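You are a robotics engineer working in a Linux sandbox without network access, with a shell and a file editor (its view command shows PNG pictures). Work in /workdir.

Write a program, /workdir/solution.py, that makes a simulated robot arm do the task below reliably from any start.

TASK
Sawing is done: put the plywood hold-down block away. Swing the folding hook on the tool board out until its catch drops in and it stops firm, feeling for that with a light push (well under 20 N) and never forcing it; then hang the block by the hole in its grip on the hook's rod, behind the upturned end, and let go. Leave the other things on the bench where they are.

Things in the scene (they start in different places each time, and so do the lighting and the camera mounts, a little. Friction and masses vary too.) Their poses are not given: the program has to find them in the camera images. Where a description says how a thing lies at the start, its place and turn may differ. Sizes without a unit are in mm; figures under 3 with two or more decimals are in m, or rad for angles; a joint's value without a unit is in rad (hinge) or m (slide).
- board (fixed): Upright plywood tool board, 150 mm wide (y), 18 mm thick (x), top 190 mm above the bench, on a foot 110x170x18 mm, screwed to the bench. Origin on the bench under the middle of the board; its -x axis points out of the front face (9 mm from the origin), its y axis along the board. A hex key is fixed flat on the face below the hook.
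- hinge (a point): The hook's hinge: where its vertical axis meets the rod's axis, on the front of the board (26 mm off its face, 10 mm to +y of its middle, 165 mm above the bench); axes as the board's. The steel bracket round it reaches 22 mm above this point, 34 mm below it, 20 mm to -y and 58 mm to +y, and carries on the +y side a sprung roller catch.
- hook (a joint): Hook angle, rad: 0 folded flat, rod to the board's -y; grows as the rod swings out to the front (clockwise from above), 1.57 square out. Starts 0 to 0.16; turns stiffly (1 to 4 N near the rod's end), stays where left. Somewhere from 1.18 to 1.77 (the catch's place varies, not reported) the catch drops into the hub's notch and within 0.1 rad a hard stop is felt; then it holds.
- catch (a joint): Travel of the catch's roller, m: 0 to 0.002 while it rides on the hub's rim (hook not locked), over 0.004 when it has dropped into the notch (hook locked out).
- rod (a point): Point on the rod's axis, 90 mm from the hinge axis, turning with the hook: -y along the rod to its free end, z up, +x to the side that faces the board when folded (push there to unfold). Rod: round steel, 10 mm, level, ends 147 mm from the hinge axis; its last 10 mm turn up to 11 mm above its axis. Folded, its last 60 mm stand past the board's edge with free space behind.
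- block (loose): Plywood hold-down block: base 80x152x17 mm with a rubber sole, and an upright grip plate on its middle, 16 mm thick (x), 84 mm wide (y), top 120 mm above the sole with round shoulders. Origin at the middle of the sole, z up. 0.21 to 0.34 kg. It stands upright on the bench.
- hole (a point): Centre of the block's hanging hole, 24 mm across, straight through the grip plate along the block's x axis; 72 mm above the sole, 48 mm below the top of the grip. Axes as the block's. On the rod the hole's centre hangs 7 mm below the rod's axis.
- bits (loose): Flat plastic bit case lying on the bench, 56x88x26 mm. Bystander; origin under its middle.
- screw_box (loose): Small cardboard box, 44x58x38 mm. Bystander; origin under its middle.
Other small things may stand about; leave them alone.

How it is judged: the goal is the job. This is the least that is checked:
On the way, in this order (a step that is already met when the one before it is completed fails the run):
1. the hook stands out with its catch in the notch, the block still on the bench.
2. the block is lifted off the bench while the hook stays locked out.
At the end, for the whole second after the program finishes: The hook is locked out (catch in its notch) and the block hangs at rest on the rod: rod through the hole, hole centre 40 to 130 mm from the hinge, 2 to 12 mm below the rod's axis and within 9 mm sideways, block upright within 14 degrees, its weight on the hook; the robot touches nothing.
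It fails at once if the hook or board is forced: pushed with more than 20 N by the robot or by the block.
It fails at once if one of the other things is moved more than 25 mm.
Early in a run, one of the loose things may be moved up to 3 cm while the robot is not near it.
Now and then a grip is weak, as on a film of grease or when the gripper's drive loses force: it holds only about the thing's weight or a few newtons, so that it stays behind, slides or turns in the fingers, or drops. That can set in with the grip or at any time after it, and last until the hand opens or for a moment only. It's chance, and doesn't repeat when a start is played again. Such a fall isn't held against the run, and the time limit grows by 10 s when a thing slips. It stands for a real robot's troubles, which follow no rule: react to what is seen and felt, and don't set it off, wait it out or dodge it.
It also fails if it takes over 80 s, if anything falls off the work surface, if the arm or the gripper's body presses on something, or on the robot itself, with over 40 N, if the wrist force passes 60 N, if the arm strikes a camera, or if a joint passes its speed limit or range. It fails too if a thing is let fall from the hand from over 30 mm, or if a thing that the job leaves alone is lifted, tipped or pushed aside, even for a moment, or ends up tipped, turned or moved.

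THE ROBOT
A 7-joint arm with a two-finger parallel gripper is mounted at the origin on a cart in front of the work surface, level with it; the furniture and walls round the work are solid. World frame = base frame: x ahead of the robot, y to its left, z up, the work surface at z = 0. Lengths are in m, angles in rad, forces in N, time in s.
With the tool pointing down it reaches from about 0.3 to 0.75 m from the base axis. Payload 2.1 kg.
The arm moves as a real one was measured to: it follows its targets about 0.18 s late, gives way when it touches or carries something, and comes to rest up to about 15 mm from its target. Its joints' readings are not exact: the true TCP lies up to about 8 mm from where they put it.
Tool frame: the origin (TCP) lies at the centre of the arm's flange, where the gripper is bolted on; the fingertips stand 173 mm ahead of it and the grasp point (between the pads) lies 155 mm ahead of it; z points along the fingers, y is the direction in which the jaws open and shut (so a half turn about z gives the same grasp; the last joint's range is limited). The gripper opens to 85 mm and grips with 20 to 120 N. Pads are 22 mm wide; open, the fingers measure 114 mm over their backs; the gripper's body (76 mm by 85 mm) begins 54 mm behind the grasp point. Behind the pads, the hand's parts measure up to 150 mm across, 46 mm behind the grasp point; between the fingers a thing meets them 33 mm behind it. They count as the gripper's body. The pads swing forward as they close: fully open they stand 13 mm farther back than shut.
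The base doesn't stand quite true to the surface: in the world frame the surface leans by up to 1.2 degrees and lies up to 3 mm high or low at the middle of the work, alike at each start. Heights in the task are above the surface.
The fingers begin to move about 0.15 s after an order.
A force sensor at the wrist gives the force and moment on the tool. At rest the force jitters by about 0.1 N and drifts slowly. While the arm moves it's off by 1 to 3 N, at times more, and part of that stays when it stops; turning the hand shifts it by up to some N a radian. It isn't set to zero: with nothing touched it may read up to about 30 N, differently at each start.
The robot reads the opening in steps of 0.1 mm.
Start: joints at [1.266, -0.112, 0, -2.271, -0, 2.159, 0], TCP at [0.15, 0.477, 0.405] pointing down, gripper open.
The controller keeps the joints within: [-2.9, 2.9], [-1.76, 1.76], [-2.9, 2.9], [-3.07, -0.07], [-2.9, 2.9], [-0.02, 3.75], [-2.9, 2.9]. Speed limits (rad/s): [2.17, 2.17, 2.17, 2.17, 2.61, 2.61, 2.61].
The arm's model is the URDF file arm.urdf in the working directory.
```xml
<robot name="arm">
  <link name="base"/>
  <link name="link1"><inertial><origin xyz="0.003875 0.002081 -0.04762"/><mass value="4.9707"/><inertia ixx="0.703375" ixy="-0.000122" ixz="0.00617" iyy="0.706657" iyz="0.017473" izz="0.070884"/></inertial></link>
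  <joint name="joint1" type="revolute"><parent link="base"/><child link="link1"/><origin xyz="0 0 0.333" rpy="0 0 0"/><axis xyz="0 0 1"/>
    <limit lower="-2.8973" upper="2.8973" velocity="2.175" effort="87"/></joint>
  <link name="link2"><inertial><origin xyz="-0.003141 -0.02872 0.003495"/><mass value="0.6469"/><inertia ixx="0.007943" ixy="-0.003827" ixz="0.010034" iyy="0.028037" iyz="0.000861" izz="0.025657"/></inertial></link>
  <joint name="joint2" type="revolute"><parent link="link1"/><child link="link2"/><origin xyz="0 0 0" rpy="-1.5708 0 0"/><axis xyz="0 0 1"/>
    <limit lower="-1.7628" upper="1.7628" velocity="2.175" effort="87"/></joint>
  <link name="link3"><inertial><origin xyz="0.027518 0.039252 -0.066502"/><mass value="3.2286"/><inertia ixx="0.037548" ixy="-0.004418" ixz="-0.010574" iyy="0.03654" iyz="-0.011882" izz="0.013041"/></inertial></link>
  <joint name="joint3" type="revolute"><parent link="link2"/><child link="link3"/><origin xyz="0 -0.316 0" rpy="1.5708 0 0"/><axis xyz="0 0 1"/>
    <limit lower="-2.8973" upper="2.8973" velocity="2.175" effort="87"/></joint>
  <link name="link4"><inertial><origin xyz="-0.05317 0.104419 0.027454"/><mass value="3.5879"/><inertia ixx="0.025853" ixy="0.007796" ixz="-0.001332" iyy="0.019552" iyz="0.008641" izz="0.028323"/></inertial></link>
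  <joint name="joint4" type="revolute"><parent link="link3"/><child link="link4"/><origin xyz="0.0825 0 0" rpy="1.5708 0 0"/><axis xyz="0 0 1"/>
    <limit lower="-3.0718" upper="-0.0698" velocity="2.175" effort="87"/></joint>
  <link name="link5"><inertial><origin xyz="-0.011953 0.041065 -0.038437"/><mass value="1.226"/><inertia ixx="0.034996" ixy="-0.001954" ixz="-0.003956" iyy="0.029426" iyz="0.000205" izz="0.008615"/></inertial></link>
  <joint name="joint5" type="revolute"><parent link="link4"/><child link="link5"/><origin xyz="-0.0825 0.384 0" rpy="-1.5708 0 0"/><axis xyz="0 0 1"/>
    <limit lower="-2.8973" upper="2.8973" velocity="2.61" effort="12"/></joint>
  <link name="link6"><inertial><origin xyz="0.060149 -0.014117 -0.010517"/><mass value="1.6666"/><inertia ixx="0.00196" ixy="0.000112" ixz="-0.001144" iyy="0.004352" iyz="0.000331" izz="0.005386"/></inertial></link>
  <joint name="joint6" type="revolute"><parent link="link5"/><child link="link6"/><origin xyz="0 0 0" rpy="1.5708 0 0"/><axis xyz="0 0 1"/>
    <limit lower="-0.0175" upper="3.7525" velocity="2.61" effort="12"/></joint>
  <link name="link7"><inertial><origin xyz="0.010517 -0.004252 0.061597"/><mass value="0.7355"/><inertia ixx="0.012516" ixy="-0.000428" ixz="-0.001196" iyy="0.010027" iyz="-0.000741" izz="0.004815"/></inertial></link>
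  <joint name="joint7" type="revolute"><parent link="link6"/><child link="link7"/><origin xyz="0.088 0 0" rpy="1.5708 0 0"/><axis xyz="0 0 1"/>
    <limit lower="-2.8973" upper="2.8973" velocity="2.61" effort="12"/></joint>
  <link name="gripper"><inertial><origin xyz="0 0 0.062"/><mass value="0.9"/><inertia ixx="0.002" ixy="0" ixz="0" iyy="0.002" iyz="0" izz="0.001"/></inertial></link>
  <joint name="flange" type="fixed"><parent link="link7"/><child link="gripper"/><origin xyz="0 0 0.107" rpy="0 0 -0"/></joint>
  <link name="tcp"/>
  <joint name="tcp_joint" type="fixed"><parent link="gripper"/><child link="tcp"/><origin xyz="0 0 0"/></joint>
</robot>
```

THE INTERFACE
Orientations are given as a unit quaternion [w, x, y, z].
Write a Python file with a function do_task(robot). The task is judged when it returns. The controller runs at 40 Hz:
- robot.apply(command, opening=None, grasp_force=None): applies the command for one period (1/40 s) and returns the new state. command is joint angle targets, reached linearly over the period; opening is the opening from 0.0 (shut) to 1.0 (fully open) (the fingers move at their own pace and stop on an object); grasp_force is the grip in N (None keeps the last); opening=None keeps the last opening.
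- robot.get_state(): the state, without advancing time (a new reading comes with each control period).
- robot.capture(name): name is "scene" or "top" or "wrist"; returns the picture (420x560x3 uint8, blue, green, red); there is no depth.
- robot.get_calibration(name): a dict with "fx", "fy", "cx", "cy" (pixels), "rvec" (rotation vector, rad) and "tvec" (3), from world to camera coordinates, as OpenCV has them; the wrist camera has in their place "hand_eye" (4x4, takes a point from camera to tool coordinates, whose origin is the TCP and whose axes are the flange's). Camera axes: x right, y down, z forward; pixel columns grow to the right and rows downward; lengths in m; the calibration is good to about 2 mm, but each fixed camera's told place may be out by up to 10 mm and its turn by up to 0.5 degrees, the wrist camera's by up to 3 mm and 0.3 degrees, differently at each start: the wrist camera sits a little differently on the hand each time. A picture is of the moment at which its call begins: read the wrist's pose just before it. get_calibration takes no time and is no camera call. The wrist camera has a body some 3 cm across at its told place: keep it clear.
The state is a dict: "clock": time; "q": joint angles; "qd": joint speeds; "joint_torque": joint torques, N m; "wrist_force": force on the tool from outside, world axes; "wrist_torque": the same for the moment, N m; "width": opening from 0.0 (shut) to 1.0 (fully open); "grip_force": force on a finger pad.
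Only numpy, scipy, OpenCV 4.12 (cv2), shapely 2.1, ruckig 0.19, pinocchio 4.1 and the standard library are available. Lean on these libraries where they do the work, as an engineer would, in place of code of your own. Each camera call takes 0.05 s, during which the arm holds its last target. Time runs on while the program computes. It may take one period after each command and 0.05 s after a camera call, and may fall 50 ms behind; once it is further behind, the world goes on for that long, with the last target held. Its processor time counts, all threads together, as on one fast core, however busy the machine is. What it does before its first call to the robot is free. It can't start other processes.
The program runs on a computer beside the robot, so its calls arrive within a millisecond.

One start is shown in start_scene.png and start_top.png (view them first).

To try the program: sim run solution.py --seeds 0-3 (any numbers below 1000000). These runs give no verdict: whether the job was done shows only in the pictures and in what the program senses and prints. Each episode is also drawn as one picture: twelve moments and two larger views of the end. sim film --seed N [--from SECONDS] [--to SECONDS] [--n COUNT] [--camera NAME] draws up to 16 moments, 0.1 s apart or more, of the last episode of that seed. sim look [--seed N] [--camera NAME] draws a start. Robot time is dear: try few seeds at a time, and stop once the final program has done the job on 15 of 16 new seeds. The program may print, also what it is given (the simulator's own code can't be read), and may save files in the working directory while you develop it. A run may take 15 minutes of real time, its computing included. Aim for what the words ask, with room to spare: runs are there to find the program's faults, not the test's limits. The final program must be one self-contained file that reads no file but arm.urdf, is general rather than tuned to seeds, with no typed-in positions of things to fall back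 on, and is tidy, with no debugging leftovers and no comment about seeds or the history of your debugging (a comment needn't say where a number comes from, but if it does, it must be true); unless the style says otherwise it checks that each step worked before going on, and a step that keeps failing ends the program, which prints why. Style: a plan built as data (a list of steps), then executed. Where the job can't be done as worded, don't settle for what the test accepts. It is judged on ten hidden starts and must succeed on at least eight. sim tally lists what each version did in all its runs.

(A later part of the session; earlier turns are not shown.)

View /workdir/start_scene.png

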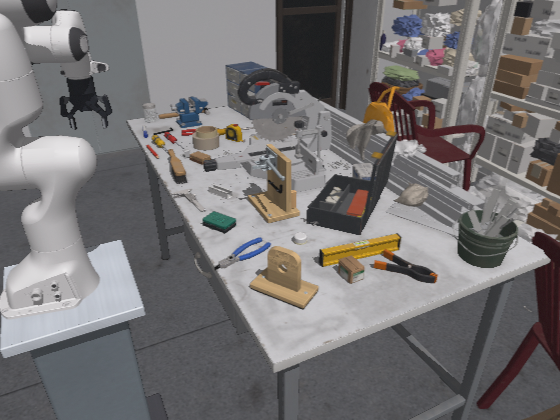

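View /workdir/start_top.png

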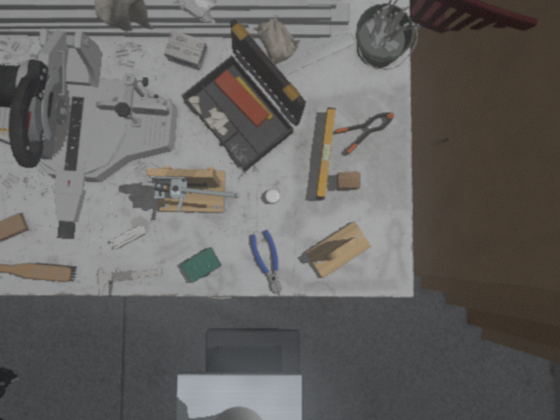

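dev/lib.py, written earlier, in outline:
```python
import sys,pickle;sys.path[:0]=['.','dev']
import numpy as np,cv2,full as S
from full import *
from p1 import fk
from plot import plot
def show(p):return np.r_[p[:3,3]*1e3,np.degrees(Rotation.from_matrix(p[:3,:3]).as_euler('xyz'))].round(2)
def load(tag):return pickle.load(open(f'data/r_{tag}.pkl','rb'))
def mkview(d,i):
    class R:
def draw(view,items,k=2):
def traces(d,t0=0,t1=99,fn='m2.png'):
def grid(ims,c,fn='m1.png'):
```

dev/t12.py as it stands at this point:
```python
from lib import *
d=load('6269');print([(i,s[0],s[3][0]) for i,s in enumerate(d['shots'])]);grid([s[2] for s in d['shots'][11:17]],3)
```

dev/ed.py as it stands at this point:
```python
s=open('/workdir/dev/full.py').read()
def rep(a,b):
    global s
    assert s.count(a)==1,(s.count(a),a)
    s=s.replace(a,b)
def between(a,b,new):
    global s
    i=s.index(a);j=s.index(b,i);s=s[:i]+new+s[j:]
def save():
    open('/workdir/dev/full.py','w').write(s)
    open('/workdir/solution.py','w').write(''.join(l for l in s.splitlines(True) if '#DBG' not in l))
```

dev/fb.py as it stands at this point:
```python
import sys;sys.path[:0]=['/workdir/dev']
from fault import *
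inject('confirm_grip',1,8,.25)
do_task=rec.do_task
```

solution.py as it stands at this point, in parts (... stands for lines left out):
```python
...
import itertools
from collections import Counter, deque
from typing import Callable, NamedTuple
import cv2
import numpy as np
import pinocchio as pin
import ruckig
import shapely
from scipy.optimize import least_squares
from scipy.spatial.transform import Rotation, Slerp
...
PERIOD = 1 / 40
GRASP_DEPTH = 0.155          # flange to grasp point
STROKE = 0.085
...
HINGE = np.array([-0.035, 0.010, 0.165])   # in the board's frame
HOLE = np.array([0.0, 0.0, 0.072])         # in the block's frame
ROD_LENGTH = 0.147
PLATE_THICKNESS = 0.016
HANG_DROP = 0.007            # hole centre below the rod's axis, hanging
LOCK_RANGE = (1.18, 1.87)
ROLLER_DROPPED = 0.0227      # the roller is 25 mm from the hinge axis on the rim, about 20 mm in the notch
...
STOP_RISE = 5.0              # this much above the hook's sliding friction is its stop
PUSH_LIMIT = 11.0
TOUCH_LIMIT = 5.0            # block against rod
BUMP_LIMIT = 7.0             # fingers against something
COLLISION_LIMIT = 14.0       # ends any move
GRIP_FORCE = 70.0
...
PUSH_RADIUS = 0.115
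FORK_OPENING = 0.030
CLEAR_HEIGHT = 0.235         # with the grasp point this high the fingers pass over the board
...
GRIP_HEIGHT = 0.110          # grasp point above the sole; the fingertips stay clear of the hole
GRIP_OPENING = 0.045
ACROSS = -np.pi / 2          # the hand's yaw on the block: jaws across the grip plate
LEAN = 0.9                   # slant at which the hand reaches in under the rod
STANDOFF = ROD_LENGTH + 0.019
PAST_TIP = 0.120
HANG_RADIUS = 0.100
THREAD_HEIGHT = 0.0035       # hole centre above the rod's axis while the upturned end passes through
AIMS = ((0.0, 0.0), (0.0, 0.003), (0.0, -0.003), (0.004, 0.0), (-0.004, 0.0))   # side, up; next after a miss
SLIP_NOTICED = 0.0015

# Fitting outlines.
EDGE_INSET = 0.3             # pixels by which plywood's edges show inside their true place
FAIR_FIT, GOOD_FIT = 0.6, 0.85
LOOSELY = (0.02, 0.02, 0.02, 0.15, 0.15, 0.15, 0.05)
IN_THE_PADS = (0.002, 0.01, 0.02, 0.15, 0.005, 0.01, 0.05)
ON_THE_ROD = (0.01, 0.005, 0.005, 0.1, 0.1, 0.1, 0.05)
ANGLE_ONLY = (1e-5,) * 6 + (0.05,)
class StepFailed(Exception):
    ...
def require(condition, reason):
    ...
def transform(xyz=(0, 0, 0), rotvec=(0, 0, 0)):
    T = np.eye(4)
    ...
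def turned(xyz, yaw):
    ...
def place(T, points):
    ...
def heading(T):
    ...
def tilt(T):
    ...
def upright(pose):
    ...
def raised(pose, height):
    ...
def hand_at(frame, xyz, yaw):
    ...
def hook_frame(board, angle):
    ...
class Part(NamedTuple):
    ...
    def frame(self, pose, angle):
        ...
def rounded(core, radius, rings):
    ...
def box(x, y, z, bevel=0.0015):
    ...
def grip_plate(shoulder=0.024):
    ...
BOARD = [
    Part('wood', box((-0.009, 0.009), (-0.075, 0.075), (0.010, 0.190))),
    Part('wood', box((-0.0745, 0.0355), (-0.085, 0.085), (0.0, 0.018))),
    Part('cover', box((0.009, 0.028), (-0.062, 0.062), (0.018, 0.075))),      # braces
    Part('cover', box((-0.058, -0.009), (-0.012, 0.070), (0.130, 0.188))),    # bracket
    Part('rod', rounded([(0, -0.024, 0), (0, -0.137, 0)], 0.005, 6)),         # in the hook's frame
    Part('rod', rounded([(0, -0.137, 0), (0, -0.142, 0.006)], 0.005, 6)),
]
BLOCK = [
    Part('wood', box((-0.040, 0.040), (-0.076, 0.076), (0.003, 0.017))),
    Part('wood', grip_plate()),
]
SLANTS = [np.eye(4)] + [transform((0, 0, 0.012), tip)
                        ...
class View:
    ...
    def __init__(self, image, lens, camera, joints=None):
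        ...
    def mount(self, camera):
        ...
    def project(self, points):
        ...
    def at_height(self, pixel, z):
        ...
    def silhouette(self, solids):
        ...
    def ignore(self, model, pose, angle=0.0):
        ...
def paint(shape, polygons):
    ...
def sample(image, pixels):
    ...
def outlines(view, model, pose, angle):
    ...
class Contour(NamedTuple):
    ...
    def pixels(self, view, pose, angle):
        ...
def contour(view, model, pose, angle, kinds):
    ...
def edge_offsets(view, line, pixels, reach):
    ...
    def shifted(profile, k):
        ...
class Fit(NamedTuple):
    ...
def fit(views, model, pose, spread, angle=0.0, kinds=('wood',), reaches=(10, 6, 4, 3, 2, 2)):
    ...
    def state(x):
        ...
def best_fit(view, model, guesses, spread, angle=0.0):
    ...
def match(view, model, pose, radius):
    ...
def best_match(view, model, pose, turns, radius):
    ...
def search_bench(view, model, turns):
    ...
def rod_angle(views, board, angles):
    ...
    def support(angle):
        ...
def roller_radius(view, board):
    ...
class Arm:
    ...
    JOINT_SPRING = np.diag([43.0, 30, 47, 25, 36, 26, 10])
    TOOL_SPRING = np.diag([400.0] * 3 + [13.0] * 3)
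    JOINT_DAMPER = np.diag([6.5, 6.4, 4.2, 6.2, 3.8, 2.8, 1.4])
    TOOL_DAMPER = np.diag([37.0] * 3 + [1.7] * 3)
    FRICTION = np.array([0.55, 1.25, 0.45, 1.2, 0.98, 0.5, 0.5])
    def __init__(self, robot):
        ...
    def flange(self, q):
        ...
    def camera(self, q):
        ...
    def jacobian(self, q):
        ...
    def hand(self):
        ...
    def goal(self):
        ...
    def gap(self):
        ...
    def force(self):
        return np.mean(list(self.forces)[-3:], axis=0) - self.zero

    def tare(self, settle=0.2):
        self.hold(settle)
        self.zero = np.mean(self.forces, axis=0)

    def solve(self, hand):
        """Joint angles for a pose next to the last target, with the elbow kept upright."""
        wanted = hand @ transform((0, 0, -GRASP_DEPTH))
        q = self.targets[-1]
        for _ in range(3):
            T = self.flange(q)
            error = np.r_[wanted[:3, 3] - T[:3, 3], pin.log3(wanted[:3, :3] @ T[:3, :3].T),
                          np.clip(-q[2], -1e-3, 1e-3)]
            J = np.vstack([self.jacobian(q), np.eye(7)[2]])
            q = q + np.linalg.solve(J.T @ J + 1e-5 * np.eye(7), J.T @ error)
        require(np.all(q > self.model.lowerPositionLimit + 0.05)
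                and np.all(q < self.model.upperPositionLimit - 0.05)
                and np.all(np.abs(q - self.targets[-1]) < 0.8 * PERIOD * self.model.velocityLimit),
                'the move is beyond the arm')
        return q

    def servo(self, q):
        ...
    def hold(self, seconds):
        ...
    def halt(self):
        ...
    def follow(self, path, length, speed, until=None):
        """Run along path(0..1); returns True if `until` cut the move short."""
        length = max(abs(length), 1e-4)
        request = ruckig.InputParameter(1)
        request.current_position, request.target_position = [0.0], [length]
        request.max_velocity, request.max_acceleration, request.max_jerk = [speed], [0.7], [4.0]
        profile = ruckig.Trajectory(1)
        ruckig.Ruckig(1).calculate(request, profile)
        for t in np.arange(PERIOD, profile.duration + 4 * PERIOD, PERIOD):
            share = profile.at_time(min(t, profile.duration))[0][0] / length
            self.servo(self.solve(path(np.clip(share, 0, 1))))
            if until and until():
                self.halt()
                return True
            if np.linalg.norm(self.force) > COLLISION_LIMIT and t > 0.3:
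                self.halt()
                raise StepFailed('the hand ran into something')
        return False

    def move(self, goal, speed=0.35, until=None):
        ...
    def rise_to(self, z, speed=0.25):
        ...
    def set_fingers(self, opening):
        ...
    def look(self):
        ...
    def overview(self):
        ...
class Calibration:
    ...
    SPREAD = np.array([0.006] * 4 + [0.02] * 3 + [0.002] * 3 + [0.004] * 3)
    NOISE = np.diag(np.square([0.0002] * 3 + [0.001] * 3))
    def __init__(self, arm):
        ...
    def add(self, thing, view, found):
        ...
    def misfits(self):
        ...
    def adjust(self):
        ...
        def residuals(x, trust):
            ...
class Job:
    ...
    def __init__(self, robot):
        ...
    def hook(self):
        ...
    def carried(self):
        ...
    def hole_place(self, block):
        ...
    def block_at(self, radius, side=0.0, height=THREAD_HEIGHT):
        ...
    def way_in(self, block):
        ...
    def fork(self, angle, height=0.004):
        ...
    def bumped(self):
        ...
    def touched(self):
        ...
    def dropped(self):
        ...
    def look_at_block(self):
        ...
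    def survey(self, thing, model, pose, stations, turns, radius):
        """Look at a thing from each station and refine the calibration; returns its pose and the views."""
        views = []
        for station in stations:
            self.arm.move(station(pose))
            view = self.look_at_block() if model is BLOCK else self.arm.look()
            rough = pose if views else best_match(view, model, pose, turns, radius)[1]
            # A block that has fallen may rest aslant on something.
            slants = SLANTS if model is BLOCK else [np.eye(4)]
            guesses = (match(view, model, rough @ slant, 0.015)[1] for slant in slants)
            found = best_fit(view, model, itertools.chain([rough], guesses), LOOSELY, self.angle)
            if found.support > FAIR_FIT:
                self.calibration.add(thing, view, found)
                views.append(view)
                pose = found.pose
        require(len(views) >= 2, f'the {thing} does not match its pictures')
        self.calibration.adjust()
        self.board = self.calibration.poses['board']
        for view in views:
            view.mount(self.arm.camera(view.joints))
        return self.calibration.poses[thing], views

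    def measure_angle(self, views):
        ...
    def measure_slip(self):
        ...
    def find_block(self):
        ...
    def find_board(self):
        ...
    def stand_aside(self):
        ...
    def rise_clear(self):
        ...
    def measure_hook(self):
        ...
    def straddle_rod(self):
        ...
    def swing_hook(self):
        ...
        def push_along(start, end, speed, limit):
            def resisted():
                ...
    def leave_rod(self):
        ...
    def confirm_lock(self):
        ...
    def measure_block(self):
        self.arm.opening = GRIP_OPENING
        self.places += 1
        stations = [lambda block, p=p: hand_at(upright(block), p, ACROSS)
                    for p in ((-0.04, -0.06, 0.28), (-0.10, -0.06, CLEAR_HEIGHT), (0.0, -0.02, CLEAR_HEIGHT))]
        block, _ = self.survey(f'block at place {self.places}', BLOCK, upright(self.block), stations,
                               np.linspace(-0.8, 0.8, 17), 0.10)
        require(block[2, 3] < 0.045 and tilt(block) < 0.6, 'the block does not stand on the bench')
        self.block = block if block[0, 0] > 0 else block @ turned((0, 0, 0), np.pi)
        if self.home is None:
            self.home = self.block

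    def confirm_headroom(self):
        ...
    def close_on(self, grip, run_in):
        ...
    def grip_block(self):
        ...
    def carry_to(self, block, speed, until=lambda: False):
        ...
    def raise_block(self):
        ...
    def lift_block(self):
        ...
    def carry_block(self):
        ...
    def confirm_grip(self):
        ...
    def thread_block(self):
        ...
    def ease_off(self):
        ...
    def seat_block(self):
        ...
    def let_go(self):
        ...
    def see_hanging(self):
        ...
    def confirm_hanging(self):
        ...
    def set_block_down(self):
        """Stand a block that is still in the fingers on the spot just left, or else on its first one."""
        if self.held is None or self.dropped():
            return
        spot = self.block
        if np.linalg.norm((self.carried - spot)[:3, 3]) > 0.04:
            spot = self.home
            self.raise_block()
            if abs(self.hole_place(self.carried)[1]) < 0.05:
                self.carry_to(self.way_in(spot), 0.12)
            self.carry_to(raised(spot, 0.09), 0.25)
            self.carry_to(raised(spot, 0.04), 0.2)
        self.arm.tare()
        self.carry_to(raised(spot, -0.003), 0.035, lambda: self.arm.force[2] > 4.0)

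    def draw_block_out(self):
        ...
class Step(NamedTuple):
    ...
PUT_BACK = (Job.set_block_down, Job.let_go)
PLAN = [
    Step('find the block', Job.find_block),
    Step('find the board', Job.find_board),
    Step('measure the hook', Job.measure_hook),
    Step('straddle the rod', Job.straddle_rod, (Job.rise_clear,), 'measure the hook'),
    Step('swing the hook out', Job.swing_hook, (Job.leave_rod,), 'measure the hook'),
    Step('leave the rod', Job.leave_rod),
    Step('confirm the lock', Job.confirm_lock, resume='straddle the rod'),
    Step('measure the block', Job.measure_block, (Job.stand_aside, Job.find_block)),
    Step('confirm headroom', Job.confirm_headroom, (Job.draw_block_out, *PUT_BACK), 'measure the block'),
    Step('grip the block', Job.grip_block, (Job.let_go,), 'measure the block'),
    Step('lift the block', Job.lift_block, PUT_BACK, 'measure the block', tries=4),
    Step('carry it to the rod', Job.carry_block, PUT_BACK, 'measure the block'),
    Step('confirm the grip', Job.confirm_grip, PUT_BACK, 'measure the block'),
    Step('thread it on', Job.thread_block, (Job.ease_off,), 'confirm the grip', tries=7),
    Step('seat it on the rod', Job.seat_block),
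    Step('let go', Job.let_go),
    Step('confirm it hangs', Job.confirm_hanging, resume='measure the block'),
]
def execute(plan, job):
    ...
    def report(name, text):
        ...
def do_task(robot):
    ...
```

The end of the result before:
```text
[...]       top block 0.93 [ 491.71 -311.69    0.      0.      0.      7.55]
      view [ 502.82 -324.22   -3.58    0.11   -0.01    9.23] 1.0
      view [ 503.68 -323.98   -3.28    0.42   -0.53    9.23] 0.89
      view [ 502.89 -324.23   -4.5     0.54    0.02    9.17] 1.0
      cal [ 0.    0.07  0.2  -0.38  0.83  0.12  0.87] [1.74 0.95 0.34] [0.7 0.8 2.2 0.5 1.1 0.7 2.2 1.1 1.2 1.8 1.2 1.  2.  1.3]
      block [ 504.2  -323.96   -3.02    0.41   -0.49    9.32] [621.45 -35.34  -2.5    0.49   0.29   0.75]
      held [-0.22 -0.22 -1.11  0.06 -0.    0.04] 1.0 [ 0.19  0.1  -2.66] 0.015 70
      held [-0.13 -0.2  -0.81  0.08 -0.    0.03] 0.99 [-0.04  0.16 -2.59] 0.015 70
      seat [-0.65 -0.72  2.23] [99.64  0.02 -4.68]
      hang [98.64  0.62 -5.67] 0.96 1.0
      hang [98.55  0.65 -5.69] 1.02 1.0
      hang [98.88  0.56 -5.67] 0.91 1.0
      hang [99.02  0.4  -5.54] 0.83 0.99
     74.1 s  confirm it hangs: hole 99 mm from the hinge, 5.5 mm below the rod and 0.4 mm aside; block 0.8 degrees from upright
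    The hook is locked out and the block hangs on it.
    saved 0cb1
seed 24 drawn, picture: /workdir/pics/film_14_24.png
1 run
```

```bash
cd /workdir; sim film --seed 24 --from 35 --to 53 --n 16; cat > dev/t12.py <<'E'
from lib import *
d=load('0cb1');L=[l for l in d['log'] if 29<l[1]['clock']<56];t=[l[1]['clock'] for l in L]
F=np.array([l[1]['wrist_force'] for l in L])
plot([('q',t,np.array([l[1]['q'] for l in L]).T),('qd',t,np.array([l[1]['qd'] for l in L]).T),('F',t,(F-F[30]).T),('z',t,[(fk(l[1]['q'])@[0,0,.155,1])[2] for l in L]),('w',t,[l[1]['width'] for l in L])],'m2.png')
E
python3 dev/t12.py; ls -t pics | head -1
```

View /workdir/m2.png

```text
picture: /workdir/pics/part_1_24.png
part_1_24.png
```

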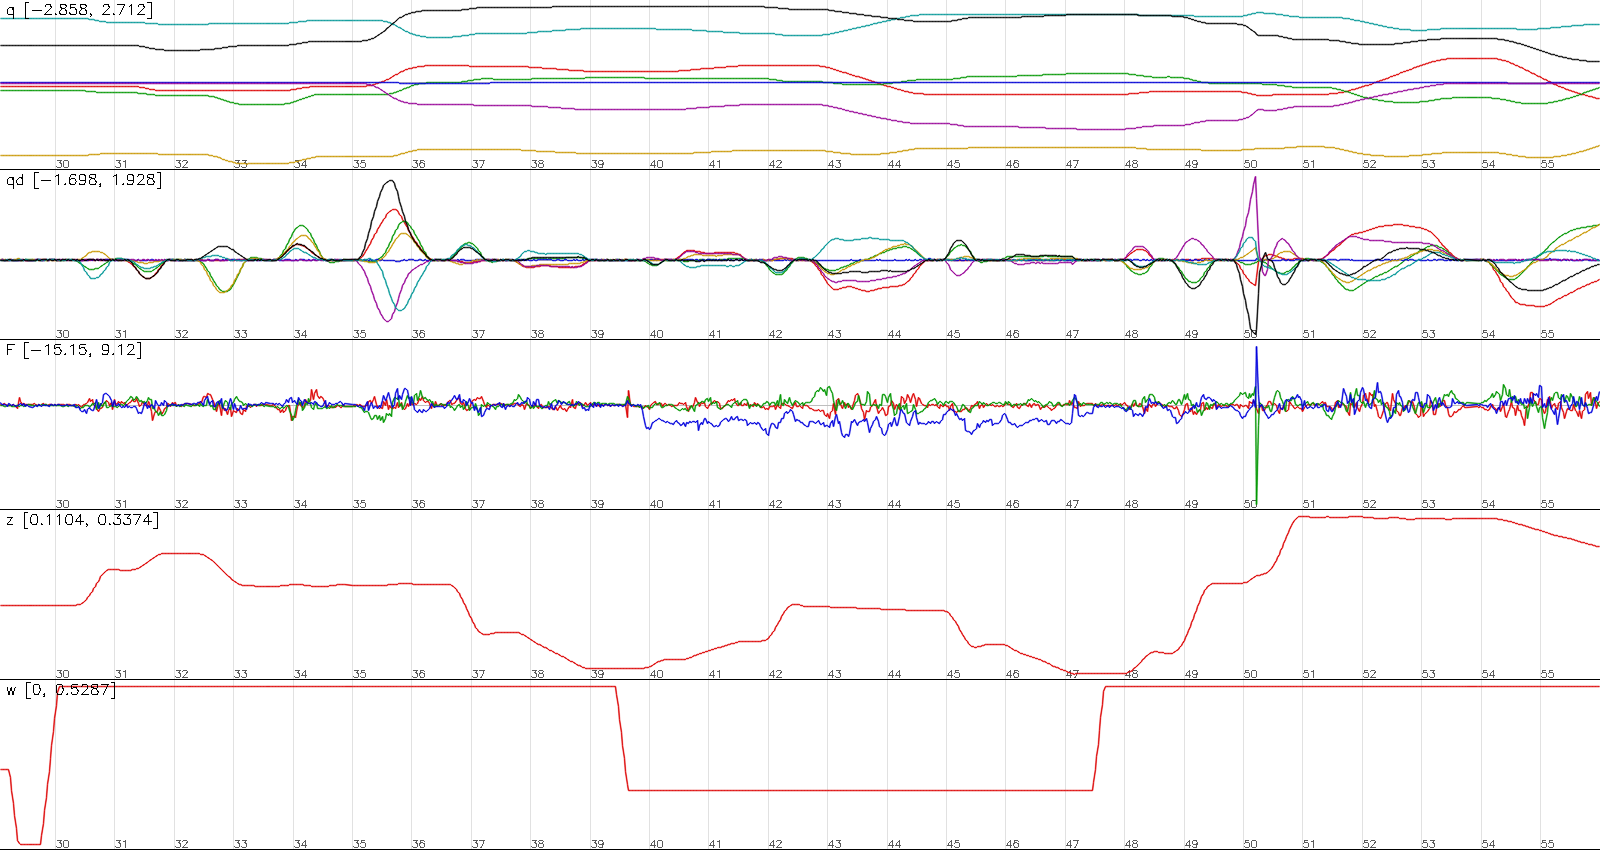

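```bash
cd /workdir; cat > dev/e4.py <<'E'
from ed import *
rep("SLIP_NOTICED = 0.0015","SLIP_NOTICED = 0.0018")
rep('''    def solve(self, hand):
        """Joint angles for a pose next to the last target, with the elbow kept upright."""
        wanted = hand @ transform((0, 0, -GRASP_DEPTH))
        q = self.targets[-1]
''','''    def solve(self, hand, q):
        """Joint angles near q for a pose of the hand, with the elbow kept upright."""
        wanted = hand @ transform((0, 0, -GRASP_DEPTH))
''')
between("        require(np.all(q > self.model.lower","    def servo",'''        return q

    def safe_speed(self, path, length):
        """Checks that a path is in reach; returns the speed along it that half the joints' limits allow."""
        joints = [self.targets[-1]]
        for share in np.linspace(0, 1, 17)[1:]:
            joints.append(self.solve(path(share), joints[-1]))
        require(np.all(joints[1:] > self.model.lowerPositionLimit + 0.05)
                and np.all(joints[1:] < self.model.upperPositionLimit - 0.05)
                and np.allclose(self.flange(joints[-1]) @ transform((0, 0, GRASP_DEPTH)), path(1.0), atol=2e-3),
                'the move is beyond the arm')
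        rates = np.abs(np.diff(joints, axis=0)) / (length / 16)
        return 0.5 / max(np.max(rates / self.model.velocityLimit), 1e-6)

''')
rep('''        request = ruckig.InputParameter(1)
''','''        speed = min(speed, self.safe_speed(path, length))
        request = ruckig.InputParameter(1)
''')
rep("self.solve(path(np.clip(share, 0, 1)))","self.solve(path(np.clip(share, 0, 1)), self.targets[-1])")
rep('''            if abs(self.hole_place(self.carried)[1]) < 0.05:
                self.carry_to(self.way_in(spot), 0.12)
''','''            if self.hole_place(self.carried)[1] * np.sign(self.hole_place(spot)[1]) < 0.05:
                self.carry_to(self.way_in(self.carried), 0.15)
                self.carry_to(self.way_in(spot), 0.15)
''')
rep('''        stations = [lambda block, p=p: hand_at(upright(block), p, ACROSS)
                    for p in ((-0.04, -0.06, 0.28), (-0.10, -0.06, CLEAR_HEIGHT), (0.0, -0.02, CLEAR_HEIGHT))]
''','''        aside = -0.10 if np.linalg.norm(self.block[:2, 3]) > 0.45 else 0.10   # keep off the robot's base
        stations = [lambda block, p=p: hand_at(upright(block), p, ACROSS)
                    for p in ((0.4 * aside, -0.06, 0.28), (aside, -0.06, CLEAR_HEIGHT), (0, -0.02, CLEAR_HEIGHT))]
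''')
rep('''            found = best_fit(view, model, itertools.chain([rough], guesses), LOOSELY, self.angle)
''','''            found = best_fit(view, model, itertools.chain([rough], guesses), LOOSELY, self.angle)
''')
save()
E
python3 dev/e4.py; sim run dev/fb.py --seeds 17 | grep -v -e '  view' -e '  cal'; sim run solution.py --seeds 100-103
```

```text
seed 17: ran (70.26 s, 0.46 s of it while the program computed)
  peaks (forces smoothed over 0.04 s; joint_speed as a share of its limit): {'wrist_N': 8.71, 'joint_speed': 0.54}
  printed:
      top block 0.95 [ 507.8  -305.51    0.      0.      0.    -11.2 ]
      top board 0.82 [627.    -7.43   0.     0.     0.    -2.86]
      hook [636.   -16.33   2.36   0.04   0.55  -3.03] [0.08 0.03 0.83] [24.54  0.  ]
      swing [2.8  7.91 1.57]
     12.0 s  swing the hook out: stop felt at 1.57 rad with 7.9 N
      hook [635.76 -13.25   1.04   0.33   0.56  -3.14] [1.57 1.56 0.88] [20.53 20.38 21.16]
     18.1 s  confirm the lock: hook at 1.56 rad, roller 20.5 mm from the hinge
      block [ 523.42 -325.1    -0.73    0.22   -0.23  -10.25] [636.72 -10.35   0.27   0.42   0.37  -2.85]
      held [ 0.01  0.36 -0.3  -0.45 -0.   -0.11] 1.0 [-0.07 -0.18 -2.28] 0.0149 69
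      held [ 0.19  0.32 -0.43 -0.43  0.   -0.11] 0.99 [ 0.09 -0.15 -1.45] 0.0173 0
     30.2 s  thread it on: failed, the block fell from the fingers
     30.2 s  thread it on: while recovering, the block fell from the fingers
      held [ -3.94  -9.62 -80.23   4.03   0.03  -1.19] 1.0 [0.03 0.13 1.8 ] 0.0 0
     30.4 s  confirm the grip: failed, the block fell from the fingers
      block [435.05   3.45  20.58   5.72  -4.66  -4.29] [636.67 -11.13   0.14   0.43   0.38  -2.95]
     35.6 s  confirm headroom: failed, the rod is in the way of the hand
      block [ 524.14 -323.58   -0.59    0.06   -0.4   -10.01] [637.12  -9.6    0.18   0.45   0.26  -2.76]
      held [ 0.16  0.06 -0.48 -0.22  0.   -0.17] 0.98 [ 0.26  0.2  -2.27] 0.0149 70
      held [ 0.25  0.09 -0.06 -0.24  0.   -0.17] 0.98 [-0.08  0.1  -2.12] 0.0149 70
      seat [-0.59 -0.12  1.88] [99.98 -0.36 -4.99]
      hang [98.3  -0.24 -5.19] 0.46 1.0
      hang [98.26 -0.17 -5.19] 0.55 1.0
      hang [98.16 -0.07 -5.25] 0.6 0.99
      hang [98.34  0.14 -5.26] 0.6 0.99
     68.9 s  confirm it hangs: hole 98 mm from the hinge, 5.3 mm below the rod and 0.1 mm aside; block 0.6 degrees from upright
    The hook is locked out and the block hangs on it.
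    saved ca1a
seed 17 drawn, picture: /workdir/pics/film_15_17.png
1 run
seed 100: ran (38.48 s, 0.42 s of it while the program computed)
  peaks (forces smoothed over 0.04 s; joint_speed as a share of its limit): {'wrist_N': 9.45, 'joint_speed': 0.52}
  printed:
     10.7 s  swing the hook out: stop felt at 1.44 rad with 7.7 N
     16.9 s  confirm the lock: hook at 1.45 rad, roller 20.4 mm from the hinge
     37.1 s  confirm it hangs: hole 99 mm from the hinge, 5.9 mm below the rod and 0.2 mm aside; block 0.6 degrees from upright
    The hook is locked out and the block hangs on it.
seed 101: ran (37.53 s, 0.53 s of it while the program computed)
  peaks (forces smoothed over 0.04 s; joint_speed as a share of its limit): {'wrist_N': 9.5, 'joint_speed': 0.52}
  printed:
     10.7 s  swing the hook out: stop felt at 1.28 rad with 9.0 N
     16.9 s  confirm the lock: hook at 1.29 rad, roller 20.5 mm from the hinge
     36.2 s  confirm it hangs: hole 98 mm from the hinge, 5.8 mm below the rod and 0.2 mm aside; block 0.3 degrees from upright
    The hook is locked out and the block hangs on it.
seed 102: ran (39.1 s, 0.53 s of it while the program computed)
  peaks (forces smoothed over 0.04 s; joint_speed as a share of its limit): {'wrist_N': 9.8, 'joint_speed': 0.52}
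  printed:
     12.0 s  swing the hook out: stop felt at 1.58 rad with 7.9 N
     18.2 s  confirm the lock: hook at 1.57 rad, roller 20.4 mm from the hinge
     37.8 s  confirm it hangs: hole 99 mm from the hinge, 5.6 mm below the rod and 0.1 mm aside; block 0.7 degrees from upright
    The hook is locked out and the block hangs on it.
seed 103: ran (39.94 s, 0.44 s of it while the program computed)
  peaks (forces smoothed over 0.04 s; joint_speed as a share of its limit): {'wrist_N': 9.43, 'joint_speed': 0.52}
  printed:
     12.3 s  swing the hook out: stop felt at 1.69 rad with 8.5 N
     18.6 s  confirm the lock: hook at 1.70 rad, roller 20.4 mm from the hinge
     38.6 s  confirm it hangs: hole 99 mm from the hinge, 5.9 mm below the rod and 0.1 mm aside; block 0.8 degrees from upright
    The hook is locked out and the block hangs on it.
seed 100 drawn, picture: /workdir/pics/film_19_100.png
seed 101 drawn, picture: /workdir/pics/film_19_101.png
seed 102 drawn, picture: /workdir/pics/film_19_102.png
seed 103 drawn, picture: /workdir/pics/film_19_103.png
4 run
```

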